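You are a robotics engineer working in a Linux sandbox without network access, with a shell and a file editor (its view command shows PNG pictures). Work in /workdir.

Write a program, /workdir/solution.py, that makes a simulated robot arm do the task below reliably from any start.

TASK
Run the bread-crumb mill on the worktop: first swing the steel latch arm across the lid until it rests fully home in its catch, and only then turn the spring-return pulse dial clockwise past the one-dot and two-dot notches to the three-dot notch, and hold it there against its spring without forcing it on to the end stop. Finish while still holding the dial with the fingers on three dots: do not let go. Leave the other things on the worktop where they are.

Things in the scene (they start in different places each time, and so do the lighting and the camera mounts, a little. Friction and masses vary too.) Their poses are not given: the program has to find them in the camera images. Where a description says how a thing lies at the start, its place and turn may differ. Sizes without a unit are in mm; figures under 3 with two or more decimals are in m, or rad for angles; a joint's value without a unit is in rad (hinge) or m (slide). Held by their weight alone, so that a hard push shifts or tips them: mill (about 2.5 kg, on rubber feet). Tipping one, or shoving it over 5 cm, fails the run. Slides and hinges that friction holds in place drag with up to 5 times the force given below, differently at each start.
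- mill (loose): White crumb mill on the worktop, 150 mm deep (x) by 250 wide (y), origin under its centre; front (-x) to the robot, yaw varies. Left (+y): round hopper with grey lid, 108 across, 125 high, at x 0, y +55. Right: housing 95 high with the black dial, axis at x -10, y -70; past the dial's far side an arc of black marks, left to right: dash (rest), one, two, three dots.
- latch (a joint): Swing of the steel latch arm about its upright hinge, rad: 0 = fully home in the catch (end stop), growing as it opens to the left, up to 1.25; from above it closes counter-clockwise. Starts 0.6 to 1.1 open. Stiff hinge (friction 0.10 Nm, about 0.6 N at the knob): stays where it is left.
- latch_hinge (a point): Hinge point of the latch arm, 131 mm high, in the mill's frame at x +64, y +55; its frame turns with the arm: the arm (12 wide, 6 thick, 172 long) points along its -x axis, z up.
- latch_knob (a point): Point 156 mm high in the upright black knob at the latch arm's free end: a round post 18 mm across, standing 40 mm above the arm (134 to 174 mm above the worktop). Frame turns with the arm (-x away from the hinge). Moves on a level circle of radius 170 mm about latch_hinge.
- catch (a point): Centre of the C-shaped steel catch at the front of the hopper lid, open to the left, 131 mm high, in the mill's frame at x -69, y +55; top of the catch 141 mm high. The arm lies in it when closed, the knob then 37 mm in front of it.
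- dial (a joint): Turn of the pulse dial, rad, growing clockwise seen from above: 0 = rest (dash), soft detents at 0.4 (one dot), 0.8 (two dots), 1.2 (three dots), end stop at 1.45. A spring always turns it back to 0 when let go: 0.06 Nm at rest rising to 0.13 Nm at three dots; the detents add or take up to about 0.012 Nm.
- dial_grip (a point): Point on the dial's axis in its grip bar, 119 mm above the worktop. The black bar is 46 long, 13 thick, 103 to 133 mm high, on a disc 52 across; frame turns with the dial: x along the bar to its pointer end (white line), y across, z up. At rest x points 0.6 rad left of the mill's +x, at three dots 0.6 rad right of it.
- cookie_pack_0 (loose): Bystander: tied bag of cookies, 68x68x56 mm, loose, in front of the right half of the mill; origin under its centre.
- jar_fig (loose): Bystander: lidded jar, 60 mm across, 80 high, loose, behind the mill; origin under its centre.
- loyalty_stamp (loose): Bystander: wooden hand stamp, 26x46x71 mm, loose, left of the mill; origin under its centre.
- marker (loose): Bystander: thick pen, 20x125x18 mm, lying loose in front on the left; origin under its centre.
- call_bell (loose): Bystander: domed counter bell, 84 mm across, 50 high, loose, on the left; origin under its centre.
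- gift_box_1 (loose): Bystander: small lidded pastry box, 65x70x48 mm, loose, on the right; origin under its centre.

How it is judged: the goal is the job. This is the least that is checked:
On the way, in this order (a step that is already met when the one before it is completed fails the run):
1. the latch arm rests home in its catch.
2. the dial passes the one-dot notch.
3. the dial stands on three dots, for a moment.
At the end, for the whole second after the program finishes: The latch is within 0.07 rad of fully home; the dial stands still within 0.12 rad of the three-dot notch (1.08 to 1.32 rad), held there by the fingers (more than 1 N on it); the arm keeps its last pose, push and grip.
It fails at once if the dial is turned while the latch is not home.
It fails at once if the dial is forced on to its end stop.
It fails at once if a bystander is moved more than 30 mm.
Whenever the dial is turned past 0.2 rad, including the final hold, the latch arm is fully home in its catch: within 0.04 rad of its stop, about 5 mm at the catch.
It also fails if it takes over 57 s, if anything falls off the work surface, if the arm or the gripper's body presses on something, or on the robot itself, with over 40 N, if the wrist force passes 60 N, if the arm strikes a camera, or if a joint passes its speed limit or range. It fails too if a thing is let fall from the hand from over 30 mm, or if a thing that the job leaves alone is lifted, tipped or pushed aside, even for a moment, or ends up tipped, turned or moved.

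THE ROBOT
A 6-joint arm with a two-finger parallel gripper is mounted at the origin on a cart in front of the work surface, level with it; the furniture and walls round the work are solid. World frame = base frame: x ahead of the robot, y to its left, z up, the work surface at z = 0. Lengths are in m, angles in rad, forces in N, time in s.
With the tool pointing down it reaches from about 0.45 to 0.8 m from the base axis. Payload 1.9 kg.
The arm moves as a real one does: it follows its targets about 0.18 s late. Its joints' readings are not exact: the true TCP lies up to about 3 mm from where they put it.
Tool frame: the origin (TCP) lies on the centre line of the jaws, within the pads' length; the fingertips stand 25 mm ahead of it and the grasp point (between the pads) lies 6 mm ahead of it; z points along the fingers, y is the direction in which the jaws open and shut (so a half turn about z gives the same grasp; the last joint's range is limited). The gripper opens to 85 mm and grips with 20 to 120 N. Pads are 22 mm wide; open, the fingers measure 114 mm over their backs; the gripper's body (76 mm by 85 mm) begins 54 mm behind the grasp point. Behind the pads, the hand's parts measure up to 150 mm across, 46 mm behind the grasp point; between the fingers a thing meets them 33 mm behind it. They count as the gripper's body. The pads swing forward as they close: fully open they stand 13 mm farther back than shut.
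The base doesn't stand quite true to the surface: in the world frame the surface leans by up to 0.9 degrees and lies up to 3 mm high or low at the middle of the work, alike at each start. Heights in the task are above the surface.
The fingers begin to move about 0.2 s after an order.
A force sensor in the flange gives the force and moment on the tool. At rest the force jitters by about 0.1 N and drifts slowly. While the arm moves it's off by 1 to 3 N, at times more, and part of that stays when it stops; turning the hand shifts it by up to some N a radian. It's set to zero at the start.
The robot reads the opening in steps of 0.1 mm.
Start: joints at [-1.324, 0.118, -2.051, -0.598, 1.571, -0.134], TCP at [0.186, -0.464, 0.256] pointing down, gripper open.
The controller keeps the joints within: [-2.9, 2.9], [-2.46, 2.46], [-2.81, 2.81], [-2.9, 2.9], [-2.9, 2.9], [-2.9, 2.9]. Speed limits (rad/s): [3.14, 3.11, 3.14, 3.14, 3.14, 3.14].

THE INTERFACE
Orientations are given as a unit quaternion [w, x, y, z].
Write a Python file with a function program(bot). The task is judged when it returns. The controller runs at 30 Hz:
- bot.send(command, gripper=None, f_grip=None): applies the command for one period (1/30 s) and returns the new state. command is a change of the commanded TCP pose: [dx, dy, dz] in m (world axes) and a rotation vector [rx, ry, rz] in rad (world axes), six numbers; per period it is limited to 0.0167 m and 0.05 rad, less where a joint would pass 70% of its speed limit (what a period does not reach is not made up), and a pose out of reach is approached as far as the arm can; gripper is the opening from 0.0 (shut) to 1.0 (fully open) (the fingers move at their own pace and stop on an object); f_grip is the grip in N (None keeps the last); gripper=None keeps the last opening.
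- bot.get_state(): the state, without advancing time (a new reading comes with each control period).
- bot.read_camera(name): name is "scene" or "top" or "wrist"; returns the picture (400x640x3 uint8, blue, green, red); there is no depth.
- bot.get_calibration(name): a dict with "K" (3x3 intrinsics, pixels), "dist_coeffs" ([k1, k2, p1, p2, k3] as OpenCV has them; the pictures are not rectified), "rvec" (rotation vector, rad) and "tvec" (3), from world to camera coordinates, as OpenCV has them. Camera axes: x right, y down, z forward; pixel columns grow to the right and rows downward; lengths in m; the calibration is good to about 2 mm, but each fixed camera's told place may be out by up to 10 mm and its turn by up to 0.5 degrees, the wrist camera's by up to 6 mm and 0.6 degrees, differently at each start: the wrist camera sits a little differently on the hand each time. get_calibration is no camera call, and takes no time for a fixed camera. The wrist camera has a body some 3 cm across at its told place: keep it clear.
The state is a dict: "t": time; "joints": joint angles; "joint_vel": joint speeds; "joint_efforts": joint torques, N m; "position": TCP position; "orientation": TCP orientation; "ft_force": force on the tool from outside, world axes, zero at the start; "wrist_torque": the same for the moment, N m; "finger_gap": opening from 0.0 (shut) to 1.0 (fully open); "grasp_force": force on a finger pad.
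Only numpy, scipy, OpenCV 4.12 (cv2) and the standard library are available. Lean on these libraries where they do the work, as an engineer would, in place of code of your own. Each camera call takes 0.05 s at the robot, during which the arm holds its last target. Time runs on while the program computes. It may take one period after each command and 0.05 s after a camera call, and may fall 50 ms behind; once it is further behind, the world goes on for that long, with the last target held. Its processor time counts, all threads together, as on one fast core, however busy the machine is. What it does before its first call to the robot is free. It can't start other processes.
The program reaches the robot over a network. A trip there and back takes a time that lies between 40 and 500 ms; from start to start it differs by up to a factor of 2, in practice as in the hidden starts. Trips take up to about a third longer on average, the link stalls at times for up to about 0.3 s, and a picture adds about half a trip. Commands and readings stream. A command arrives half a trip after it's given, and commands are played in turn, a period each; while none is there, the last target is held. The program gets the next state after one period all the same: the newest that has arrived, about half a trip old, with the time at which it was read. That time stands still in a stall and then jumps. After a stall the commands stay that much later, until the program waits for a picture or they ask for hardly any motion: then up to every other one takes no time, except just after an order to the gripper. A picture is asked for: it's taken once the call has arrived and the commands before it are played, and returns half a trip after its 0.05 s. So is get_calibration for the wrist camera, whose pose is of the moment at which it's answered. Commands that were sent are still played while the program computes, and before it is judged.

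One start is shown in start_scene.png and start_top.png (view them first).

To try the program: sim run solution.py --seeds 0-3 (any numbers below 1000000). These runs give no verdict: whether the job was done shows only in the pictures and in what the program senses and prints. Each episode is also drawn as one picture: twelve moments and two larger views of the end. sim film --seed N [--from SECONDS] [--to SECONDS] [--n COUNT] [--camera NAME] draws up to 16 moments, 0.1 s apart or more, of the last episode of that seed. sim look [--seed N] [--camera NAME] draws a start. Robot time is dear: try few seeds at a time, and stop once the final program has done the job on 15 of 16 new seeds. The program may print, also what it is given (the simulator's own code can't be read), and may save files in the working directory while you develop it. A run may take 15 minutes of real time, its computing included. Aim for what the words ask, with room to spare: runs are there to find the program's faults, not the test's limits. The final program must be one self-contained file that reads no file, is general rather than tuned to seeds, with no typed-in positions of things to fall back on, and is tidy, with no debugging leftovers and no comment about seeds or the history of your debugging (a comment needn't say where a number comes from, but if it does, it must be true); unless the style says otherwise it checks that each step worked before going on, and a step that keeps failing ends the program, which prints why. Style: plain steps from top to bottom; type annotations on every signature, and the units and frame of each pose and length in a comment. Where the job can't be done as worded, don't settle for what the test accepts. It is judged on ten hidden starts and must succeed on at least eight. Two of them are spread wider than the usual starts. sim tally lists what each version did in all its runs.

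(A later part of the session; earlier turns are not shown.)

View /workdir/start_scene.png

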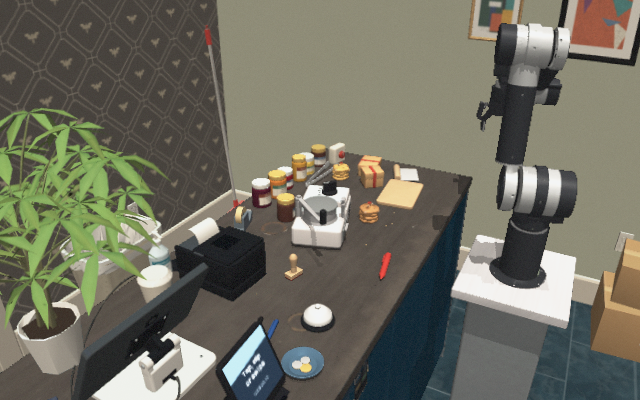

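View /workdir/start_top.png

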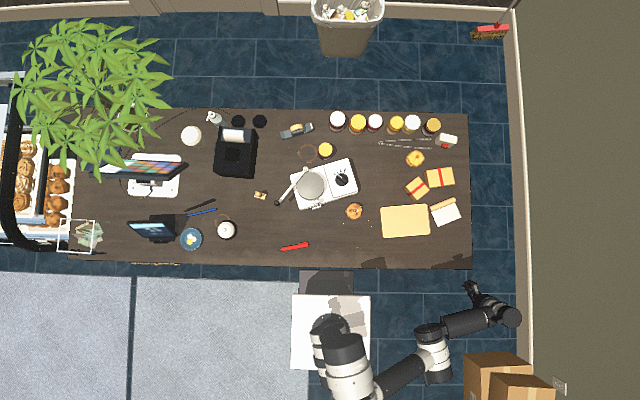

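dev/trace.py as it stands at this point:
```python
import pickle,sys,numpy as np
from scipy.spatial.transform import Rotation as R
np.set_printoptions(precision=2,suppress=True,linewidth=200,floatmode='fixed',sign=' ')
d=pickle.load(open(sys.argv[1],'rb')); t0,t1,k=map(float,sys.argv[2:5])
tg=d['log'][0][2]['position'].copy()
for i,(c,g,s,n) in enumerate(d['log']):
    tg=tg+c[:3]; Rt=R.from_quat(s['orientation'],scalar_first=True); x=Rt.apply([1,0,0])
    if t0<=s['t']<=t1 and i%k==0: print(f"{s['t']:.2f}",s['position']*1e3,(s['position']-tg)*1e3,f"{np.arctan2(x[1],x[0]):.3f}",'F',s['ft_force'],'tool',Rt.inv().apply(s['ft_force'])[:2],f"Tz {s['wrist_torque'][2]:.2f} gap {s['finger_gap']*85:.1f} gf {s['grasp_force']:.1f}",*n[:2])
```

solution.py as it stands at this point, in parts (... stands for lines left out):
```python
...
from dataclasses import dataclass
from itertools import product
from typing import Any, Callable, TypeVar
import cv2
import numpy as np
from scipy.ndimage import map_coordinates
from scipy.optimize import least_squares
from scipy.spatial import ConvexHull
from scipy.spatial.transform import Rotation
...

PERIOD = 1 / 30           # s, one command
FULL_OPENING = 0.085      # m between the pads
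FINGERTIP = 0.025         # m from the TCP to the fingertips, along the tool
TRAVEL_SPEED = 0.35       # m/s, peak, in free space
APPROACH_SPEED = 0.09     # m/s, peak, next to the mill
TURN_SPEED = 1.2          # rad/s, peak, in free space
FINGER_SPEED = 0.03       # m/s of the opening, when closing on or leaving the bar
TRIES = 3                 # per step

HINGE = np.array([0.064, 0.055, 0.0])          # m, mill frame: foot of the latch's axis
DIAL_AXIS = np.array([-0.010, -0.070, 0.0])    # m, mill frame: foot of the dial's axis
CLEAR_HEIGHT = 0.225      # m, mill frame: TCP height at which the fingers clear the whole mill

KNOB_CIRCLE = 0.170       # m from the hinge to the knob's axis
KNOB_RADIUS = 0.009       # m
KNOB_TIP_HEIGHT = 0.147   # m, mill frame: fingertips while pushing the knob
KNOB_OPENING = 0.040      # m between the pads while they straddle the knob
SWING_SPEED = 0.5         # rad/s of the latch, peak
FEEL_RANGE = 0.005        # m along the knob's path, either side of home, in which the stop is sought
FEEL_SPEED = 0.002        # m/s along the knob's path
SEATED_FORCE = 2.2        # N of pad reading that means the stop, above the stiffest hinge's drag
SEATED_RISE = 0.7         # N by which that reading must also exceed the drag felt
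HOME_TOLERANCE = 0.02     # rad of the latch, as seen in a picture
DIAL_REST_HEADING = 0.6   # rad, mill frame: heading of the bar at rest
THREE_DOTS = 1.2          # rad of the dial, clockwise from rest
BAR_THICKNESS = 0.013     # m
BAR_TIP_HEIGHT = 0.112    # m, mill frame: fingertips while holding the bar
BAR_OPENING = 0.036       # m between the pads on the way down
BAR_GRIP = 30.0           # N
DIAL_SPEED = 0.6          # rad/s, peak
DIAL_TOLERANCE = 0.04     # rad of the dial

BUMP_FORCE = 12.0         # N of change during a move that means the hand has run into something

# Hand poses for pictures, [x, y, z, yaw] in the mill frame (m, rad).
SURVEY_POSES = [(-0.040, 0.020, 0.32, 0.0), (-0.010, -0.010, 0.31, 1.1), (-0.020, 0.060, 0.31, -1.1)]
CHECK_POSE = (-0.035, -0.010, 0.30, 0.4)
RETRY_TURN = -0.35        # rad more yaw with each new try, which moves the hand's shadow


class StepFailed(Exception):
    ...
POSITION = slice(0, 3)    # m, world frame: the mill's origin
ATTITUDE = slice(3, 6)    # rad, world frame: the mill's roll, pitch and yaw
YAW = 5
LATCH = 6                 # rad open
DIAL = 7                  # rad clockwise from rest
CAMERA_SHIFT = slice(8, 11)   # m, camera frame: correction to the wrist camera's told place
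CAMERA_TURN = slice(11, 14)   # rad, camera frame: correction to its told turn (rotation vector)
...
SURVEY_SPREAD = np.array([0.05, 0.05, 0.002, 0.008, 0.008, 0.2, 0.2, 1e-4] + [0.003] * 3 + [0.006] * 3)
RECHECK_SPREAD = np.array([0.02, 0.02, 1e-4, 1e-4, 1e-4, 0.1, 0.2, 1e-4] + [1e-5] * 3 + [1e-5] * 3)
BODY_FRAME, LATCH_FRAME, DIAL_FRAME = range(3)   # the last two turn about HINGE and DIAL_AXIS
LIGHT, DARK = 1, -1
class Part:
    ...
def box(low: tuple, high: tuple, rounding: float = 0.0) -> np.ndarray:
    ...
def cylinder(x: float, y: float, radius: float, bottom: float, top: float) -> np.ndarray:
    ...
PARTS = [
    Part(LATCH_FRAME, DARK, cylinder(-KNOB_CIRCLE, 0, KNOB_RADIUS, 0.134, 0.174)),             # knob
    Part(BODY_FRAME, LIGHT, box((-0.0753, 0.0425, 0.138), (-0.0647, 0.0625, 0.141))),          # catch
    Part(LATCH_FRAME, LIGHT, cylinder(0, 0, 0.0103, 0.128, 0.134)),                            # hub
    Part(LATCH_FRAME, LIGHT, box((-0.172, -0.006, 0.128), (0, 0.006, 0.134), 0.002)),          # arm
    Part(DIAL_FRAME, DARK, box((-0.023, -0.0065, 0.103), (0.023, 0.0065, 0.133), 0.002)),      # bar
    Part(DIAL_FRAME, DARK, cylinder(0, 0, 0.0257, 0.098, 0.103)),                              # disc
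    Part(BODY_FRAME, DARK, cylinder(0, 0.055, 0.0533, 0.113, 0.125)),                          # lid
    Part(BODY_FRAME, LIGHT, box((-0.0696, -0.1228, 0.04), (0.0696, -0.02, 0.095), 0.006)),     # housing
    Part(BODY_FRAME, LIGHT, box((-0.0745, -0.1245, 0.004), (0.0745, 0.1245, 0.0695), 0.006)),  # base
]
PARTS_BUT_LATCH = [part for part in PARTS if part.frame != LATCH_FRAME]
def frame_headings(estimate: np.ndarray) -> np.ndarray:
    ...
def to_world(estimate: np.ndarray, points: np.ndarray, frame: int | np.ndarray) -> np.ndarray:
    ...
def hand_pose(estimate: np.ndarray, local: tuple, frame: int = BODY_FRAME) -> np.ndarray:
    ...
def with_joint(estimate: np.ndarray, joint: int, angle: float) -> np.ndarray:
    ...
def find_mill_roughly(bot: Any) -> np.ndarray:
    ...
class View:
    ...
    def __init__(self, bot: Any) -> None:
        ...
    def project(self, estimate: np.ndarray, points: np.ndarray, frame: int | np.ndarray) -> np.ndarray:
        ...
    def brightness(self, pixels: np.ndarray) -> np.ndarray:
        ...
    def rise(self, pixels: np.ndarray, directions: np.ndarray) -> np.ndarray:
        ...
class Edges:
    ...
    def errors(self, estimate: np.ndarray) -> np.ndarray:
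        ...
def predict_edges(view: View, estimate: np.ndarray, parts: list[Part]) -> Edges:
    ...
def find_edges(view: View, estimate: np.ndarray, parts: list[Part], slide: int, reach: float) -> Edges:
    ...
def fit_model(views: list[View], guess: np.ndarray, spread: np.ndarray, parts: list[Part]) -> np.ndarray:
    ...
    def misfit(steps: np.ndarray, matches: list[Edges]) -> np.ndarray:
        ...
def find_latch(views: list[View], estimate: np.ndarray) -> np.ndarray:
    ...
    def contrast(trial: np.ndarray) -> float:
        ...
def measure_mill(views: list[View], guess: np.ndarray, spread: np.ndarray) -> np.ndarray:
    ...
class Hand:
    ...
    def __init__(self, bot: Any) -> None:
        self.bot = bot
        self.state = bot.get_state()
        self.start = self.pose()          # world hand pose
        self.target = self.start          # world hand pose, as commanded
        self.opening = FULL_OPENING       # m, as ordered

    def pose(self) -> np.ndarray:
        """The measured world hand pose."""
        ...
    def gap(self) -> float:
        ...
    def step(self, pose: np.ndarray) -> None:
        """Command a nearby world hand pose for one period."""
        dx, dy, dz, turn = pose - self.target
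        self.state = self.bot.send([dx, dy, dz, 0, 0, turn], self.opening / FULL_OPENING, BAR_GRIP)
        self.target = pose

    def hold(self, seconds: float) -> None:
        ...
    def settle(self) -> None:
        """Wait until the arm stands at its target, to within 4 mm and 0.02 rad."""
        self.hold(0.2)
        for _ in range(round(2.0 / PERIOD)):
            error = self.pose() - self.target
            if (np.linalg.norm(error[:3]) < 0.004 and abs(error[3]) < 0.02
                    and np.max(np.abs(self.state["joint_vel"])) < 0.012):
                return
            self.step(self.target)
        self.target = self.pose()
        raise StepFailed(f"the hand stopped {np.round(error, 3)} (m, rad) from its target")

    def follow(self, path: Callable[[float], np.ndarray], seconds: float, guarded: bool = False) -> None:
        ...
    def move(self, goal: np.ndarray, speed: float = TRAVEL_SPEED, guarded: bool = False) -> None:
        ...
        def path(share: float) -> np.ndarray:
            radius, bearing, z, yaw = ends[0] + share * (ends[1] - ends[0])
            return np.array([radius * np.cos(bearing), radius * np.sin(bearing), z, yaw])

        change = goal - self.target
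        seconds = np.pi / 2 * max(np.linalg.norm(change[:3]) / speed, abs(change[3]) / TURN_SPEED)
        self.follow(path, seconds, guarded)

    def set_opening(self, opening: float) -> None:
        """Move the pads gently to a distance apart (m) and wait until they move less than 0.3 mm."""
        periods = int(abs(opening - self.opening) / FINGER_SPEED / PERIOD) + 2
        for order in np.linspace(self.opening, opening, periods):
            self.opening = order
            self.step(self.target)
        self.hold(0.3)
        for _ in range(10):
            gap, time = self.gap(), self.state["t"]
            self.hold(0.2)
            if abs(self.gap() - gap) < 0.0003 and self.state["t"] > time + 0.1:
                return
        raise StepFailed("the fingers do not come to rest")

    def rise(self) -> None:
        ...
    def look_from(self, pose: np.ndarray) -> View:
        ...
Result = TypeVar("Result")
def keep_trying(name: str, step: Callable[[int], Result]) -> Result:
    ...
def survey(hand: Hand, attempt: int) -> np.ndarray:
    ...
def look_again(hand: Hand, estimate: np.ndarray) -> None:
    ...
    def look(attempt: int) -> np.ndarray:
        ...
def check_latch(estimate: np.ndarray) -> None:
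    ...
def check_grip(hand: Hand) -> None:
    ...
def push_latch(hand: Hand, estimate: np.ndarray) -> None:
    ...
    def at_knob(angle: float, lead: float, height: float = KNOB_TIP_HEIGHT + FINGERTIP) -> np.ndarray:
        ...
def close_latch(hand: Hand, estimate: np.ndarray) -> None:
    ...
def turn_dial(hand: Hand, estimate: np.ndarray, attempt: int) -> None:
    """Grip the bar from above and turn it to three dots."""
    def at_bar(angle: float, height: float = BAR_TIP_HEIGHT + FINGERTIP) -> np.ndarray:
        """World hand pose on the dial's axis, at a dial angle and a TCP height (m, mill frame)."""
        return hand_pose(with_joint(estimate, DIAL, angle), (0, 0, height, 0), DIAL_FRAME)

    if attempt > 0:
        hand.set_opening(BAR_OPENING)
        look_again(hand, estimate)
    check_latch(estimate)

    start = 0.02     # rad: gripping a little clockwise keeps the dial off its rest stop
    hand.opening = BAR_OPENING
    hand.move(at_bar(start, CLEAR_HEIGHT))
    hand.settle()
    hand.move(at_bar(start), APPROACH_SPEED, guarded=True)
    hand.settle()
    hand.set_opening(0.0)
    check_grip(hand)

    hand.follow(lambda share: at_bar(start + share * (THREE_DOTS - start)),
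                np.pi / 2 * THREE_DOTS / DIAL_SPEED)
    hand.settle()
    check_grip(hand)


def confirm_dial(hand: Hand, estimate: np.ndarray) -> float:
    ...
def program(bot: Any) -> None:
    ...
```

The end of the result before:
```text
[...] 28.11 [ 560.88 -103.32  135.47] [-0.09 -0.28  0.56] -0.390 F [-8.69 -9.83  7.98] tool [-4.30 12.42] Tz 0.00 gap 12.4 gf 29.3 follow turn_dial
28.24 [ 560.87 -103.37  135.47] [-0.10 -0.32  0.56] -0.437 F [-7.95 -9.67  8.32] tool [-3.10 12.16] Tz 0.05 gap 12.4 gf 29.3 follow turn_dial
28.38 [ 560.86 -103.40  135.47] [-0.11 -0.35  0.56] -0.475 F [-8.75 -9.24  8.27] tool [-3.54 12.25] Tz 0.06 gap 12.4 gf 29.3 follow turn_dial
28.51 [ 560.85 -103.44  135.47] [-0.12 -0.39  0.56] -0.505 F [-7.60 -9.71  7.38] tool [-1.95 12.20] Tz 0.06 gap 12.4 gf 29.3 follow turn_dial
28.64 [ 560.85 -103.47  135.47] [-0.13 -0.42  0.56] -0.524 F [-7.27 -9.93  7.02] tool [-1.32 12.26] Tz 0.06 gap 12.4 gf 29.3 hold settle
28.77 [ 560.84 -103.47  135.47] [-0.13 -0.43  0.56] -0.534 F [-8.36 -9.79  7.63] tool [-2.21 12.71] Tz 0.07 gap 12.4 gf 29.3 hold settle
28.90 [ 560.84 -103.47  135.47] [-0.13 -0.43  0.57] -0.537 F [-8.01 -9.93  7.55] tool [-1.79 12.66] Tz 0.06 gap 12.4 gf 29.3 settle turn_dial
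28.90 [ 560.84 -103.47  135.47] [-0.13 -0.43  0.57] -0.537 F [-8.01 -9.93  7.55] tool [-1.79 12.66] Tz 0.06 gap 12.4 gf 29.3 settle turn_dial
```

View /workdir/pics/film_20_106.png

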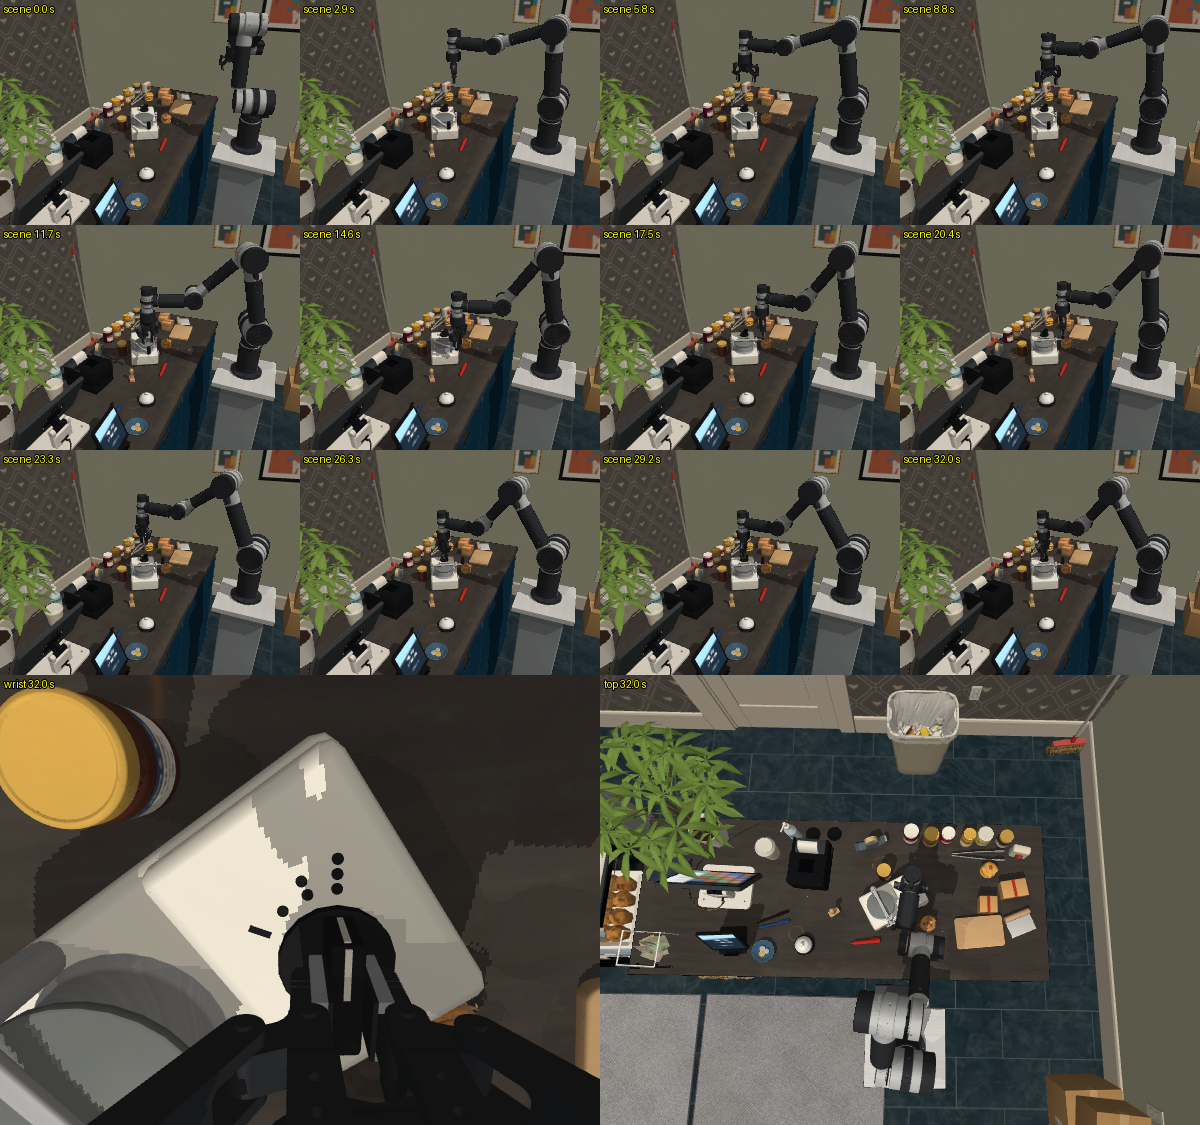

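```bash
cd /workdir; python3 - <<'E'
s=open('solution.py').read()
def rep(a,b):
    global s
    assert s.count(a)==1,a
    s=s.replace(a,b)
rep("""
BUMP_FORCE =""","""CENTRING_SPEED = 0.003    # m/s of the opening over the last stretch, while the hand centres on the bar

YIELD_RATE = 1e-4         # m/s per N with which a yielding hand gives way
YIELD_DEADBAND = 2.0      # N that it ignores
YIELD_LIMIT = 0.004       # m along each world axis
BUMP_FORCE =""")
rep("when closing on or leaving the bar","next to the bar")
rep("""        self.opening = FULL_OPENING       # m, as ordered
""","""        self.opening = FULL_OPENING       # m, as ordered
        self.free_force = None            # N, world frame: the reading without contact, while yielding
        self.given = np.zeros(3)          # m, world frame: how far the hand has yielded from its target
""")
rep('''        """Command a nearby world hand pose for one period."""
        dx, dy, dz, turn = pose - self.target
        self.state = self.bot.send([dx, dy, dz, 0, 0, turn], self.opening / FULL_OPENING, BAR_GRIP)
        self.target = pose
''','''        """Command a nearby world hand pose for one period, plus any give if the hand is yielding."""
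        given = self.given
        if self.free_force is not None:
            push = self.state["ft_force"] - self.free_force
            push -= np.clip(push, -YIELD_DEADBAND, YIELD_DEADBAND)
            given = np.clip(given + YIELD_RATE * push * PERIOD, -YIELD_LIMIT, YIELD_LIMIT)
        shift, turn = pose[:3] - self.target[:3] + given - self.given, pose[3] - self.target[3]
        self.state = self.bot.send([*shift, 0, 0, turn], self.opening / FULL_OPENING, BAR_GRIP)
        self.target, self.given = pose, given

    def start_yielding(self) -> None:
        """From now on give way slowly to contact forces. The hand must be at rest and touch nothing."""
        self.free_force = self.state["ft_force"]

    def stop_yielding(self) -> None:
        """Be stiff again, where the hand now is."""
        self.target = self.target + np.append(self.given, 0)
        self.free_force, self.given = None, np.zeros(3)
''')
rep("error = self.pose() - self.target\n","error = self.pose() - self.target - np.append(self.given, 0)\n")
rep("        self.target = self.pose()\n        raise","        self.stop_yielding()\n        self.target = self.pose()\n        raise")
rep("def set_opening(self, opening: float) -> None:","def set_opening(self, opening: float, speed: float = FINGER_SPEED) -> None:")
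rep("/ FINGER_SPEED / PERIOD","/ speed / PERIOD")
rep('Move the pads gently to a distance apart (m) and wait until they move less than 0.3 mm.','Move the pads to a distance apart (m) at `speed` (m/s) and wait until they have stopped.')
rep("        hand.set_opening(BAR_OPENING)\n","        hand.stop_yielding()\n        hand.set_opening(BAR_OPENING)\n")
rep("""    hand.set_opening(0.0)
""","""
    # Close in slowly and give way, so that the hand centres on the bar and does not strain the mill.
    hand.start_yielding()
    hand.set_opening(BAR_THICKNESS + 0.005)
    hand.set_opening(BAR_THICKNESS - 0.001, CENTRING_SPEED)
    hand.set_opening(0.0)
""")
open('solution.py','w').write(s)
E
cat solution.py dev/wrap.txt > dev/t.py; sim run dev/t.py --seeds 106;  sim run dev/t.py --seeds 101; python3 dev/summ.py 2; for f in $(ls dev/r_*.pkl | tail -2); do python3 dev/trace.py $f 25 38 7 | cut -c1-190; echo; done
```

```text
seed 106: ran (34.9 s, 0.78 s of it while the program computed)
  peaks (forces smoothed over 0.04 s; joint_speed as a share of its limit): {'wrist_N': 17.71, 'joint_speed': 0.39}
  printed:
      est [ 0.5796  0.0572 -0.0007  0.0149 -0.0097  0.4964  1.0835  0.    ] [ 0.0005 -0.0007  0.0016 -0.0001 -0.0031 -0.007 ]
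      est [ 0.5799  0.0567 -0.0008  0.0149 -0.0097  0.4952  0.0029  0.    ] [ 0.0005 -0.0007  0.0016 -0.0001 -0.0031 -0.007 ]
    Done: latch 0.003 rad from home, dial held at 1.196 rad.
    /workdir/dev/r_1799215524_0.0165.pkl
seed 106 drawn, picture: /workdir/pics/film_23_106.png
1 run
seed 101: ran (33.62 s, 1.05 s of it while the program computed)
  peaks (forces smoothed over 0.04 s; joint_speed as a share of its limit): {'wrist_N': 17.48, 'joint_speed': 0.4}
  printed:
      est [ 0.5675 -0.0299 -0.001   0.0139 -0.0047  0.0624  0.7458 -0.    ] [-0.0006  0.0002  0.0033 -0.0073  0.0022 -0.0025]
      est [ 0.5673 -0.0305 -0.001   0.0139 -0.0047  0.0619 -0.0012 -0.    ] [-0.0006  0.0002  0.0033 -0.0073  0.0022 -0.0025]
    Done: latch -0.001 rad from home, dial held at 1.190 rad.
    /workdir/dev/r_1799215570_0.0282.pkl
seed 101 drawn, picture: /workdir/pics/film_24_101.png
1 run
_0.0165 creep 5.3mm drag 1.5 peak 2.9 shift [ 0.2 -0.6 -1.2] dialF [11.4  3.5 14.5] gap 12.2 gf 30 fit [0.95 0.96 0.88 0.95] con [0.17 0.04 0.3  0.07]
_0.0282 creep 5.4mm drag 0.3 peak 3.2 shift [-0.1 -0.7 -0.5] dialF [ 8.3  5.8 15.7] gap 12.2 gf 30 fit [0.97 0.95 0.87 0.95] con [0.26 0.04 0.33 0.06]
25.01 [604.11 -13.23 137.07] [-0.03 -1.15  2.06] 1.074 F [-0.69 -3.76  0.13] tool [-3.63  1.19] Tz 0.01 gap 36.1 gf 0.0 hold settle
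25.24 [604.29 -12.48 135.96] [ 0.16 -0.39  0.95] 1.075 F [-0.99 -3.35  0.93] tool [-3.42  0.72] Tz -0.00 gap 36.1 gf 0.0 set_opening turn_dial
25.48 [604.24 -12.31 135.70] [ 0.11 -0.23  0.69] 1.075 F [-0.87 -3.79  0.73] tool [-3.75  1.04] Tz 0.01 gap 35.6 gf 0.0 set_opening turn_dial
25.71 [604.20 -12.30 135.58] [ 0.07 -0.21  0.56] 1.075 F [-1.00 -3.88  1.02] tool [-3.89  0.96] Tz 0.01 gap 29.0 gf 0.0 set_opening turn_dial
25.94 [604.19 -12.30 135.55] [ 0.06 -0.22  0.53] 1.075 F [-0.80 -3.69  0.78] tool [-3.63  1.05] Tz 0.00 gap 22.4 gf 0.0 hold set_opening
26.18 [604.19 -12.29 135.54] [ 0.05 -0.21  0.52] 1.075 F [-1.12 -3.73  0.83] tool [-3.82  0.79] Tz -0.01 gap 18.0 gf 0.0 hold set_opening
26.41 [604.19 -12.29 135.54] [ 0.05 -0.21  0.52] 1.075 F [-1.00 -3.69  0.93] tool [-3.72  0.88] Tz 0.00 gap 18.0 gf 0.0 set_opening turn_dial
26.64 [604.19 -12.30 135.53] [ 0.05 -0.21  0.52] 1.075 F [-1.29 -3.51  0.83] tool [-3.70  0.54] Tz 0.00 gap 18.0 gf 0.0 set_opening turn_dial
26.88 [604.19 -12.29 135.53] [ 0.05 -0.21  0.52] 1.075 F [-0.83 -3.51  0.61] tool [-3.48  0.94] Tz 0.01 gap 17.3 gf 0.0 set_opening turn_dial
27.11 [604.19 -12.30 135.53] [ 0.05 -0.22  0.52] 1.075 F [-1.03 -3.45  0.91] tool [-3.52  0.73] Tz 0.00 gap 16.6 gf 0.0 set_opening turn_dial
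27.34 [604.18 -12.28 135.52] [ 0.04 -0.20  0.51] 1.075 F [-2.31 -2.70  1.55] tool [-3.48 -0.75] Tz 0.02 gap 15.9 gf 0.8 set_opening turn_dial
27.57 [604.09 -12.10 135.46] [-0.02 -0.02  0.43] 1.075 F [-5.88 -2.65  4.90] tool [-5.13 -3.92] Tz 0.05 gap 15.2 gf 2.4 set_opening turn_dial
27.81 [604.10 -11.95 135.47] [ 0.08  0.13  0.39] 1.076 F [-7.89 -1.89  7.16] tool [-5.41 -6.04] Tz 0.07 gap 14.5 gf 3.5 set_opening turn_dial
28.04 [603.89 -11.76 135.29] [-0.01  0.33  0.10] 1.076 F [-9.02 -1.10  8.76] tool [-5.25 -7.42] Tz 0.06 gap 13.8 gf 4.1 set_opening turn_dial
28.27 [603.70 -11.57 135.11] [-0.05  0.50 -0.21] 1.076 F [-10.62   0.07   9.93] tool [-4.98 -9.39] Tz 0.05 gap 13.2 gf 5.0 set_opening turn_dial
28.51 [603.61 -11.49 135.04] [ 0.06  0.55 -0.46] 1.076 F [-11.68  -0.09  12.79] tool [ -5.62 -10.25] Tz 0.07 gap 12.7 gf 14.8 hold set_opening
28.74 [603.59 -11.49 135.04] [ 0.25  0.53 -0.70] 1.076 F [-11.62   0.07  14.51] tool [ -5.46 -10.28] Tz 0.06 gap 12.5 gf 23.0 hold set_opening
28.98 [603.57 -11.49 135.04] [ 0.41  0.51 -0.97] 1.076 F [-10.26  -0.42  15.19] tool [-5.24 -8.85] Tz 0.06 gap 12.5 gf 23.1 set_opening turn_dial
29.21 [603.50 -11.48 135.09] [ 0.50  0.50 -1.20] 1.076 F [-8.03 -0.32 12.91] tool [-4.10 -6.93] Tz 0.06 gap 12.4 gf 30.8 set_opening turn_dial
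29.44 [603.39 -11.48 135.14] [ 0.47  0.50 -1.34] 1.076 F [-4.35 -0.84  9.28] tool [-2.80 -3.44] Tz 0.05 gap 12.4 gf 30.3 hold set_opening
29.68 [603.35 -11.47 135.16] [ 0.43  0.50 -1.43] 1.076 F [-2.29 -1.14  7.08] tool [-2.09 -1.48] Tz 0.06 gap 12.4 gf 30.1 hold set_opening
29.91 [603.33 -11.47 135.18] [ 0.42  0.50 -1.49] 1.076 F [-1.79 -0.92  5.88] tool [-1.66 -1.15] Tz 0.06 gap 12.4 gf 29.9 follow turn_dial
30.14 [602.99 -11.46 135.33] [ 0.05  0.52 -1.34] 1.073 F [ 5.36 -2.60 -5.74] tool [ 0.28  5.96] Tz 0.07 gap 12.2 gf 29.2 follow turn_dial
30.38 [602.92 -11.46 135.33] [-0.12  0.51 -1.22] 1.047 F [ 5.08 -2.94 -4.98] tool [-0.00  5.87] Tz 0.09 gap 12.2 gf 29.3 follow turn_dial
30.61 [602.92 -11.46 135.33] [-0.22  0.51 -1.11] 0.992 F [ 5.95 -3.49 -5.74] tool [ 0.33  6.90] Tz 0.10 gap 12.2 gf 29.3 follow turn_dial
30.84 [602.91 -11.47 135.33] [-0.32  0.51 -0.99] 0.911 F [ 4.63 -3.76 -5.45] tool [-0.13  5.97] Tz 0.10 gap 12.2 gf 29.3 follow turn_dial
31.07 [602.91 -11.48 135.33] [-0.40  0.50 -0.86] 0.806 F [ 4.91 -3.13 -6.45] tool [ 1.15  5.72] Tz 0.09 gap 12.2 gf 29.2 follow turn_dial
31.31 [602.91 -11.49 135.33] [-0.48  0.48 -0.73] 0.685 F [ 4.70 -4.06 -6.54] tool [ 1.08  6.12] Tz 0.13 gap 12.2 gf 29.2 follow turn_dial
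31.54 [602.91 -11.52 135.33] [-0.58  0.46 -0.62] 0.553 F [ 4.30 -4.08 -5.16] tool [ 1.52  5.73] Tz 0.13 gap 12.2 gf 29.3 follow turn_dial
31.77 [602.91 -11.53 135.33] [-0.64  0.44 -0.50] 0.418 F [ 4.60 -3.95 -5.56] tool [ 2.61  5.48] Tz 0.14 gap 12.2 gf 29.3 follow turn_dial
32.01 [602.90 -11.56 135.33] [-0.71  0.41 -0.39] 0.286 F [ 3.72 -4.40 -4.94] tool [ 2.33  5.27] Tz 0.17 gap 12.2 gf 29.4 follow turn_dial
32.24 [602.90 -11.58 135.33] [-0.78  0.39 -0.28] 0.165 F [ 4.72 -4.02 -6.06] tool [ 4.01  4.74] Tz 0.18 gap 12.2 gf 29.4 follow turn_dial
32.48 [602.90 -11.59 135.33] [-0.84  0.38 -0.16] 0.061 F [ 4.15 -4.02 -5.59] tool [ 3.91  4.26] Tz 0.16 gap 12.2 gf 29.5 follow turn_dial
32.71 [602.90 -11.62 135.34] [-0.90  0.36 -0.05] -0.020 F [ 3.97 -3.46 -4.77] tool [ 4.05  3.38] Tz 0.16 gap 12.2 gf 29.5 follow turn_dial
32.94 [602.90 -11.62 135.34] [-0.96  0.35  0.05] -0.075 F [ 3.52 -4.50 -5.21] tool [ 3.86  4.23] Tz 0.17 gap 12.2 gf 29.5 follow turn_dial
33.17 [602.90 -11.63 135.34] [-1.03  0.34  0.16] -0.099 F [ 4.18 -4.94 -5.45] tool [ 4.65  4.50] Tz 0.19 gap 12.2 gf 29.6 hold settle

25.18 [ 561.20 -103.15  135.48] [ 0.06 -0.21  0.52] 0.642 F [-1.35 -3.96  0.33] tool [-3.45  2.36] Tz -0.15 gap 18.0 gf 0.0 set_opening turn_dial
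25.41 [ 561.20 -103.15  135.48] [ 0.05 -0.21  0.52] 0.642 F [-1.32 -3.78  0.30] tool [-3.32  2.24] Tz -0.16 gap 17.3 gf 0.0 set_opening turn_dial
25.64 [ 561.20 -103.15  135.48] [ 0.06 -0.21  0.52] 0.642 F [-1.45 -3.74  0.50] tool [-3.40  2.13] Tz -0.16 gap 16.5 gf 0.0 set_opening turn_dial
25.88 [ 561.20 -103.15  135.48] [ 0.06 -0.21  0.52] 0.642 F [-1.25 -3.87  0.49] tool [-3.32  2.35] Tz -0.16 gap 15.8 gf 0.0 set_opening turn_dial
26.11 [ 561.20 -103.11  135.47] [ 0.05 -0.17  0.52] 0.642 F [-2.90 -1.89  1.30] tool [-3.46 -0.23] Tz -0.13 gap 15.1 gf 1.3 set_opening turn_dial
26.34 [ 561.15 -102.85  135.40] [ 0.03  0.09  0.44] 0.642 F [-5.78 -1.67  3.69] tool [-5.63 -2.13] Tz -0.11 gap 14.4 gf 2.3 set_opening turn_dial
26.57 [ 561.12 -102.64  135.34] [ 0.07  0.28  0.33] 0.643 F [-5.90 -0.16  5.04] tool [-4.82 -3.41] Tz -0.12 gap 13.8 gf 2.9 set_opening turn_dial
26.81 [ 561.04 -102.38  135.24] [ 0.07  0.49  0.13] 0.643 F [-7.32  0.81  6.89] tool [-5.37 -5.04] Tz -0.11 gap 13.2 gf 3.9 set_opening turn_dial
27.04 [ 561.02 -102.28  135.23] [ 0.17  0.52 -0.02] 0.643 F [-9.33  1.30 10.50] tool [-6.69 -6.64] Tz -0.12 gap 12.6 gf 15.2 hold set_opening
27.27 [ 561.03 -102.28  135.25] [ 0.33  0.46 -0.22] 0.643 F [-9.57  1.53 11.82] tool [-6.74 -6.97] Tz -0.11 gap 12.5 gf 22.4 hold set_opening
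27.51 [ 560.99 -102.27  135.23] [ 0.44  0.40 -0.47] 0.643 F [-8.63  0.81 12.93] tool [-6.43 -5.83] Tz -0.12 gap 12.5 gf 22.5 set_opening turn_dial
27.74 [ 561.00 -102.27  135.25] [ 0.57  0.33 -0.70] 0.643 F [-9.14  0.74 14.01] tool [-6.87 -6.08] Tz -0.12 gap 12.2 gf 31.0 set_opening turn_dial
27.98 [ 560.97 -102.27  135.24] [ 0.67  0.29 -0.99] 0.643 F [-7.86  0.41 14.65] tool [-6.05 -5.05] Tz -0.12 gap 12.2 gf 31.1 hold set_opening
28.21 [ 560.85 -102.23  135.30] [ 0.62  0.28 -1.13] 0.643 F [-4.04 -0.85  9.27] tool [-3.74 -1.75] Tz -0.12 gap 12.2 gf 30.3 hold set_opening
28.44 [ 560.80 -102.22  135.33] [ 0.57  0.28 -1.23] 0.643 F [-2.47 -1.07  6.83] tool [-2.61 -0.63] Tz -0.12 gap 12.2 gf 30.0 follow turn_dial
28.68 [ 560.78 -102.22  135.35] [ 0.55  0.27 -1.30] 0.639 F [-1.36 -1.65  4.54] tool [-2.08  0.51] Tz -0.11 gap 12.2 gf 29.8 follow turn_dial
28.90 [ 560.58 -102.17  135.50] [ 0.35  0.31 -1.16] 0.613 F [ 5.28 -3.84 -6.36] tool [ 2.11  6.18] Tz -0.09 gap 12.2 gf 29.2 follow turn_dial
29.14 [ 559.68 -101.95  135.55] [-0.65  0.53 -0.98] 0.571 F [  0.95  -4.95 -10.61] tool [-1.86  4.70] Tz -0.08 gap 12.2 gf 29.2 follow turn_dial
29.38 [ 559.41 -101.86  135.60] [-0.92  0.62 -0.67] 0.528 F [ -1.20  -3.90 -14.74] tool [-2.96  2.81] Tz -0.07 gap 12.2 gf 29.2 follow turn_dial
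29.61 [ 559.42 -101.91  135.65] [-0.91  0.58 -0.32] 0.441 F [ -0.88  -5.43 -14.46] tool [-3.07  4.57] Tz -0.05 gap 12.2 gf 29.4 follow turn_dial
29.84 [ 559.40 -101.99  135.66] [-0.92  0.51 -0.03] 0.330 F [ -0.44  -6.48 -13.64] tool [-2.48  6.01] Tz -0.06 gap 12.2 gf 29.5 follow turn_dial
30.07 [ 559.39 -102.09  135.68] [-0.94  0.44  0.25] 0.204 F [ -0.35  -8.36 -11.18] tool [-2.00  8.12] Tz -0.04 gap 12.2 gf 29.7 follow turn_dial
30.31 [ 559.36 -102.21  135.69] [-0.97  0.36  0.48] 0.070 F [ -2.20  -8.30 -11.40] tool [-2.74  8.12] Tz -0.01 gap 12.2 gf 29.8 follow turn_dial
30.54 [ 559.34 -102.31  135.70] [-0.99  0.30  0.72] -0.064 F [ -2.09  -8.29 -10.84] tool [-1.51  8.40] Tz 0.03 gap 12.2 gf 29.9 follow turn_dial
30.77 [ 559.32 -102.36  135.70] [-1.01  0.29  0.91] -0.193 F [-2.80 -8.47 -9.46] tool [-1.09  8.84] Tz 0.02 gap 12.2 gf 30.0 follow turn_dial
31.01 [ 559.32 -102.35  135.70] [-1.01  0.36  1.10] -0.309 F [ -2.82  -7.49 -10.07] tool [-0.38  7.97] Tz 0.05 gap 12.2 gf 30.1 follow turn_dial
31.24 [ 559.37 -102.42  135.77] [-0.96  0.34  1.37] -0.405 F [ -4.36  -7.02 -10.38] tool [-1.21  8.14] Tz 0.04 gap 12.2 gf 30.1 follow turn_dial
31.48 [ 559.44 -102.43  135.84] [-0.87  0.35  1.65] -0.477 F [-4.41 -6.42 -9.77] tool [-0.95  7.70] Tz 0.06 gap 12.2 gf 30.1 follow turn_dial
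31.71 [ 559.45 -102.43  135.88] [-0.85  0.37  1.87] -0.521 F [-3.74 -6.87 -8.94] tool [ 0.19  7.79] Tz 0.07 gap 12.2 gf 30.1 hold settle
31.94 [ 559.45 -102.43  135.91] [-0.83  0.41  2.08] -0.535 F [-3.69 -7.05 -9.24] tool [ 0.43  7.92] Tz 0.07 gap 12.2 gf 30.1 settle turn_dial
```

```bash
cd /workdir; python3 - <<'E'
s=open('solution.py').read()
def rep(a,b):
    global s
    assert s.count(a)==1,a
    s=s.replace(a,b)
rep("""push = self.state["ft_force"] - self.free_force
""","""push = (self.state["ft_force"] - self.free_force) * (1, 1, 0)
""")
rep("From now on give way slowly to contact forces. The hand must be at rest and touch nothing.","From now on give way slowly to sideways forces. The hand must be at rest and touch nothing.")
rep("YIELD_DEADBAND = 2.0 ","YIELD_DEADBAND = 3.0 ")
rep("# m along each world axis","# m along world x and y")
open('solution.py','w').write(s)
E
cat solution.py dev/wrap.txt > dev/t.py; sim run dev/t.py --seeds 106;  sim run dev/t.py --seeds 101; python3 dev/summ.py 2; for f in $(ls dev/r_*.pkl | tail -2); do python3 dev/trace.py $f 26 38 14 | cut -c1-190; echo; done
```

```text
seed 106: ran (34.68 s, 0.61 s of it while the program computed)
  peaks (forces smoothed over 0.04 s; joint_speed as a share of its limit): {'wrist_N': 18.56, 'joint_speed': 0.39}
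  printed:
      est [ 0.5796  0.0572 -0.0007  0.0149 -0.0097  0.4964  1.0835  0.    ] [ 0.0005 -0.0007  0.0016 -0.0001 -0.0031 -0.007 ]
      est [ 0.5799  0.0566 -0.0008  0.0149 -0.0097  0.4952  0.0029  0.    ] [ 0.0005 -0.0007  0.0016 -0.0001 -0.0031 -0.007 ]
    Done: latch 0.003 rad from home, dial held at 1.197 rad.
    /workdir/dev/r_1799215619_0.0165.pkl
seed 106 drawn, picture: /workdir/pics/film_25_106.png
1 run
seed 101: ran (33.3 s, 0.57 s of it while the program computed)
  peaks (forces smoothed over 0.04 s; joint_speed as a share of its limit): {'wrist_N': 15.39, 'joint_speed': 0.4}
  printed:
      est [ 0.5675 -0.0299 -0.001   0.014  -0.005   0.0607  0.746  -0.    ] [-0.0008  0.0002  0.0033 -0.0075  0.0029 -0.004 ]
      est [ 0.5674 -0.0305 -0.001   0.014  -0.005   0.0602 -0.0013 -0.    ] [-0.0008  0.0002  0.0033 -0.0075  0.0029 -0.004 ]
    Done: latch -0.001 rad from home, dial held at 1.196 rad.
    /workdir/dev/r_1799215656_0.0282.pkl
seed 101 drawn, picture: /workdir/pics/film_26_101.png
1 run
_0.0165 creep 5.3mm drag 1.5 peak 2.9 shift [ 0.2 -0.7 -1.2] dialF [11.5  3.5 17.6] gap 12.4 gf 31 fit [0.95 0.96 0.88 0.93] con [0.17 0.04 0.3  0.07]
_0.0282 creep 5.5mm drag 0.3 peak 3.1 shift [-0.1 -0.6 -0.5] dialF [ 8.3  9.2 13. ] gap 12.2 gf 30 fit [0.97 0.95 0.87 0.95] con [0.26 0.04 0.33 0.06]
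26.41 [604.19 -12.39 135.52] [ 0.05 -0.21  0.52] 1.075 F [-1.21 -3.00  1.02] tool [-3.21  0.36] Tz -0.01 gap 17.7 gf 0.0 set_opening turn_dial
26.88 [604.20 -12.38 135.52] [ 0.05 -0.21  0.52] 1.075 F [-1.00 -2.83  0.69] tool [-2.97  0.47] Tz -0.00 gap 16.4 gf 0.0 set_opening turn_dial
27.34 [604.10 -12.13 135.46] [-0.02  0.04  0.45] 1.076 F [-6.86 -1.47  5.86] tool [-4.56 -5.34] Tz 0.06 gap 15.0 gf 3.0 set_opening turn_dial
27.81 [603.86 -11.77 135.24] [-0.08  0.41  0.24] 1.076 F [-10.04  -0.20   9.67] tool [-4.95 -8.75] Tz 0.05 gap 13.6 gf 4.7 set_opening turn_dial
28.27 [603.63 -11.53 135.06] [ 0.04  0.63  0.06] 1.076 F [-13.18   0.80  13.66] tool [ -5.55 -12.00] Tz 0.05 gap 12.6 gf 19.6 hold set_opening
28.74 [603.57 -11.53 135.06] [ 0.37  0.61  0.06] 1.076 F [-11.78   0.56  14.87] tool [ -5.10 -10.64] Tz 0.05 gap 12.5 gf 23.0 set_opening turn_dial
29.21 [603.53 -11.53 135.07] [ 0.64  0.61  0.06] 1.076 F [-10.84   0.38  16.58] tool [-4.81 -9.72] Tz 0.05 gap 12.4 gf 31.1 hold set_opening
29.68 [603.48 -11.52 135.06] [ 0.86  0.62  0.06] 1.076 F [-9.46 -0.01 17.18] tool [-4.49 -8.31] Tz 0.05 gap 12.4 gf 31.1 follow turn_dial
30.14 [603.44 -11.53 135.06] [ 1.03  0.61  0.05] 1.035 F [-8.42 -0.72 17.42] tool [-4.91 -6.85] Tz 0.08 gap 12.4 gf 31.3 follow turn_dial
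30.61 [603.42 -11.54 135.06] [ 1.17  0.60  0.06] 0.883 F [-6.60 -0.96 17.47] tool [-4.92 -4.47] Tz 0.07 gap 12.4 gf 31.3 follow turn_dial
31.07 [603.42 -11.55 135.07] [ 1.28  0.59  0.07] 0.649 F [-6.51 -0.82 16.28] tool [-5.66 -3.26] Tz 0.12 gap 12.4 gf 31.3 follow turn_dial
31.54 [603.37 -11.58 135.11] [ 1.25  0.56  0.10] 0.380 F [-3.44 -2.92 14.53] tool [-4.25  1.45] Tz 0.12 gap 12.4 gf 30.9 follow turn_dial
32.01 [603.37 -11.62 135.11] [ 1.25  0.52  0.11] 0.134 F [-3.18 -3.26 14.34] tool [-3.57  2.82] Tz 0.17 gap 12.4 gf 31.0 follow turn_dial
32.48 [603.37 -11.64 135.12] [ 1.26  0.50  0.11] -0.038 F [-2.13 -2.78 13.22] tool [-1.99  2.86] Tz 0.15 gap 12.4 gf 31.0 follow turn_dial
32.94 [603.37 -11.67 135.12] [ 1.25  0.47  0.11] -0.100 F [-2.76 -2.57 13.73] tool [-2.46  2.84] Tz 0.16 gap 12.4 gf 31.0 settle turn_dial

26.07 [ 561.00 -102.81  135.35] [-0.02  0.13  0.42] 0.641 F [-5.69 -1.17  4.16] tool [-5.26 -2.47] Tz -0.10 gap 14.3 gf 2.3 set_opening turn_dial
26.54 [ 560.94 -102.38  135.25] [ 0.03  0.53  0.31] 0.641 F [-8.32  1.28  8.00] tool [-5.91 -6.01] Tz -0.11 gap 12.9 gf 4.5 set_opening turn_dial
27.01 [ 560.93 -102.33  135.28] [ 0.24  0.47  0.34] 0.641 F [-9.38  1.09 11.37] tool [-6.86 -6.49] Tz -0.12 gap 12.5 gf 22.4 hold set_opening
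27.48 [ 560.90 -102.33  135.29] [ 0.41  0.39  0.36] 0.641 F [-9.13  1.24 12.18] tool [-6.57 -6.46] Tz -0.12 gap 12.2 gf 30.9 set_opening turn_dial
27.94 [ 560.86 -102.32  135.29] [ 0.55  0.32  0.36] 0.641 F [-8.03  0.56 12.29] tool [-6.10 -5.25] Tz -0.12 gap 12.2 gf 30.9 hold set_opening
28.41 [ 560.83 -102.31  135.29] [ 0.65  0.26  0.36] 0.633 F [-7.47  0.01 12.88] tool [-6.01 -4.41] Tz -0.11 gap 12.2 gf 31.0 follow turn_dial
28.88 [ 560.84 -102.36  135.31] [ 0.75  0.19  0.38] 0.534 F [-6.81 -1.96 10.13] tool [-6.85 -1.77] Tz -0.06 gap 12.2 gf 30.7 follow turn_dial
29.34 [ 560.86 -102.45  135.35] [ 0.79  0.11  0.42] 0.403 F [-4.32 -5.25  8.21] tool [-6.03  3.14] Tz -0.09 gap 12.2 gf 30.4 follow turn_dial
29.81 [ 560.86 -102.66  135.39] [ 0.79 -0.10  0.46] 0.166 F [-0.41 -8.16  3.77] tool [-1.75  7.98] Tz -0.04 gap 12.2 gf 30.1 follow turn_dial
30.27 [ 560.81 -102.95  135.42] [ 0.74 -0.29  0.49] -0.103 F [  0.32 -10.67   2.75] tool [  1.41  10.59] Tz 0.02 gap 12.2 gf 29.9 follow turn_dial
30.74 [ 560.75 -103.20  135.44] [ 0.68 -0.37  0.50] -0.339 F [  0.65 -11.29   2.53] tool [  4.37  10.44] Tz 0.04 gap 12.2 gf 30.0 follow turn_dial
31.21 [ 560.70 -103.36  135.43] [ 0.63 -0.27  0.50] -0.493 F [  0.31 -12.89   2.15] tool [  6.37  11.22] Tz 0.06 gap 12.2 gf 30.0 follow turn_dial
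31.68 [ 560.69 -103.41  135.43] [ 0.61 -0.07  0.50] -0.536 F [ -0.29 -12.36   3.36] tool [  6.07  10.78] Tz 0.09 gap 12.2 gf 30.1 settle turn_dial
```

```bash
cd /workdir; awk 'length>110' solution.py; for r in 200-203 204-207 208-211 212-215; do sim run solution.py --seeds $r | grep -v -e drawn -e printed; done
python3 - <<'E'
import cv2,glob,numpy as np
F=[glob.glob(f'pics/film_*_{s}.png')[0] for s in range(200,216)]
T=[]
for f in F:
    im=cv2.imread(f); T.append(np.hstack([cv2.resize(im[820:1030,230:440],(200,200)),cv2.resize(im[800:1000,800:1040],(280,233),interpolation=cv2.INTER_CUBIC)[15:215]]))
cv2.imwrite('dev/m.png',np.vstack([np.hstack(T[i:i+4]) for i in range(0,16,4)]))
E
```

View /workdir/dev/m.png

```text
seed 200: ran (33.97 s, 0.54 s of it while the program computed)
  peaks (forces smoothed over 0.04 s; joint_speed as a share of its limit): {'wrist_N': 12.46, 'joint_speed': 0.42}
    Done: latch 0.000 rad from home, dial held at 1.196 rad.
seed 201: ran (35.16 s, 0.97 s of it while the program computed)
  peaks (forces smoothed over 0.04 s; joint_speed as a share of its limit): {'wrist_N': 6.94, 'joint_speed': 0.4}
    Done: latch 0.000 rad from home, dial held at 1.198 rad.
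seed 202: ran (33.26 s, 0.64 s of it while the program computed)
  peaks (forces smoothed over 0.04 s; joint_speed as a share of its limit): {'wrist_N': 17.27, 'joint_speed': 0.39}
    Done: latch 0.001 rad from home, dial held at 1.195 rad.
seed 203: ran (34.08 s, 0.95 s of it while the program computed)
  peaks (forces smoothed over 0.04 s; joint_speed as a share of its limit): {'wrist_N': 12.82, 'joint_speed': 0.41}
    Done: latch -0.002 rad from home, dial held at 1.199 rad.
4 run
seed 204: ran (33.16 s, 0.66 s of it while the program computed)
  peaks (forces smoothed over 0.04 s; joint_speed as a share of its limit): {'wrist_N': 16.02, 'joint_speed': 0.4}
    Done: latch 0.001 rad from home, dial held at 1.196 rad.
seed 205: ran (34.71 s, 0.92 s of it while the program computed)
  peaks (forces smoothed over 0.04 s; joint_speed as a share of its limit): {'wrist_N': 8.68, 'joint_speed': 0.41}
    Done: latch 0.000 rad from home, dial held at 1.197 rad.
seed 206: ran (35.03 s, 1.07 s of it while the program computed)
  peaks (forces smoothed over 0.04 s; joint_speed as a share of its limit): {'wrist_N': 11.4, 'joint_speed': 0.41}
    Done: latch -0.001 rad from home, dial held at 1.198 rad.
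seed 207: ran (35.76 s, 0.88 s of it while the program computed)
  peaks (forces smoothed over 0.04 s; joint_speed as a share of its limit): {'wrist_N': 6.31, 'joint_speed': 0.43}
    Done: latch -0.001 rad from home, dial held at 1.200 rad.
4 run
seed 208: ran (35.81 s, 1.02 s of it while the program computed)
  peaks (forces smoothed over 0.04 s; joint_speed as a share of its limit): {'wrist_N': 7.73, 'joint_speed': 0.41}
    Done: latch 0.001 rad from home, dial held at 1.201 rad.
seed 209: ran (33.4 s, 0.76 s of it while the program computed)
  peaks (forces smoothed over 0.04 s; joint_speed as a share of its limit): {'wrist_N': 8.06, 'joint_speed': 0.41}
    Done: latch 0.001 rad from home, dial held at 1.199 rad.
seed 210: ran (32.83 s, 0.56 s of it while the program computed)
  peaks (forces smoothed over 0.04 s; joint_speed as a share of its limit): {'wrist_N': 16.24, 'joint_speed': 0.39}
    Done: latch 0.000 rad from home, dial held at 1.196 rad.
seed 211: ran (34.34 s, 0.87 s of it while the program computed)
  peaks (forces smoothed over 0.04 s; joint_speed as a share of its limit): {'wrist_N': 7.19, 'joint_speed': 0.4}
    Done: latch -0.001 rad from home, dial held at 1.198 rad.
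4 run
seed 212: ran (32.68 s, 0.91 s of it while the program computed)
  peaks (forces smoothed over 0.04 s; joint_speed as a share of its limit): {'wrist_N': 25.15, 'joint_speed': 0.39}
    Done: latch -0.001 rad from home, dial held at 1.194 rad.
seed 213: ran (34.58 s, 0.89 s of it while the program computed)
  peaks (forces smoothed over 0.04 s; joint_speed as a share of its limit): {'wrist_N': 10.51, 'joint_speed': 0.4}
    Done: latch -0.001 rad from home, dial held at 1.197 rad.
seed 214: ran (35.38 s, 0.86 s of it while the program computed)
  peaks (forces smoothed over 0.04 s; joint_speed as a share of its limit): {'wrist_N': 10.03, 'joint_speed': 0.4}
    Done: latch -0.000 rad from home, dial held at 1.200 rad.
seed 215: ran (35.15 s, 1.08 s of it while the program computed)
  peaks (forces smoothed over 0.04 s; joint_speed as a share of its limit): {'wrist_N': 7.97, 'joint_speed': 0.4}
    Done: latch -0.000 rad from home, dial held at 1.197 rad.
4 run
```

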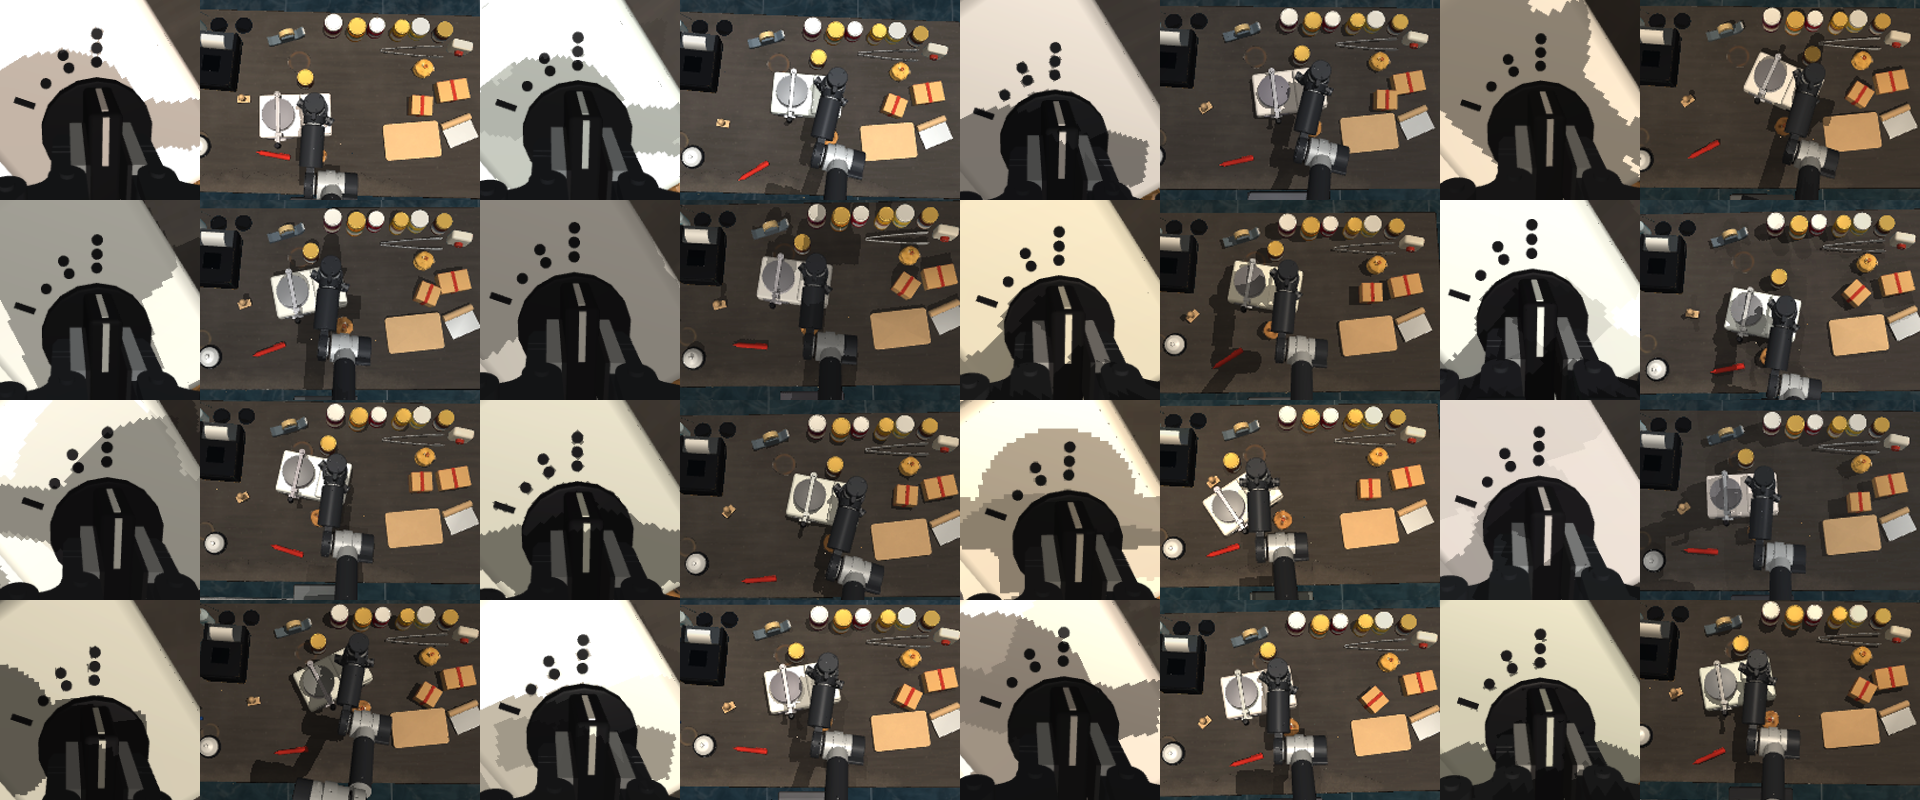

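```bash
cd /workdir; sim tally | tail -25; grep -n -i -E "seed|print\(|open\(" solution.py
```

```text
version 1, dev/probe.py: 1 runs, on seeds 0; peak wrist force 0 N, highest fall 0 mm, largest shift of a thing to be left alone 0 mm
version 2, dev/collect.py: 3 runs, on seeds 1-3; peak wrist force 1 N, highest fall 0 mm, largest shift of a thing to be left alone 0 mm
version 3, dev/t.py: 2 runs, on seeds 1-2; peak wrist force 18 N, highest fall 0 mm, largest shift of a thing to be left alone 0 mm
version 4, dev/t.py: 4 runs, on seeds 3-6; peak wrist force 15 N, highest fall 0 mm, largest shift of a thing to be left alone 0 mm
version 5, dev/reach.py: 1 runs, on seeds 3; peak wrist force 1 N, highest fall 0 mm, largest shift of a thing to be left alone 0 mm
version 6, dev/fault.py: 1 runs, on seeds 7; peak wrist force 15 N, highest fall 0 mm, largest shift of a thing to be left alone 0 mm
version 7, solution.py: 8 runs, on seeds 100-107; peak wrist force 29 N, highest fall 0 mm, largest shift of a thing to be left alone 0 mm
version 8, dev/t.py: 2 runs, on seeds 101,106; peak wrist force 29 N, highest fall 0 mm, largest shift of a thing to be left alone 0 mm
version 9, dev/t.py: 2 runs, on seeds 101,106; peak wrist force 18 N, highest fall 0 mm, largest shift of a thing to be left alone 0 mm
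version 10, dev/t.py: 2 runs, on seeds 101,106; peak wrist force 19 N, highest fall 0 mm, largest shift of a thing to be left alone 0 mm
version 11, solution.py as it stands: 16 runs, on seeds 200-215; peak wrist force 25 N, highest fall 0 mm, largest shift of a thing to be left alone 0 mm
445:            print(f"{name}, try {attempt + 1}: {failure}")
580:        print(f"Stopped: {failure}.")
582:    print(f"Done: latch {estimate[LATCH]:.3f} rad from home, dial held at {angle:.3f} rad.")
```

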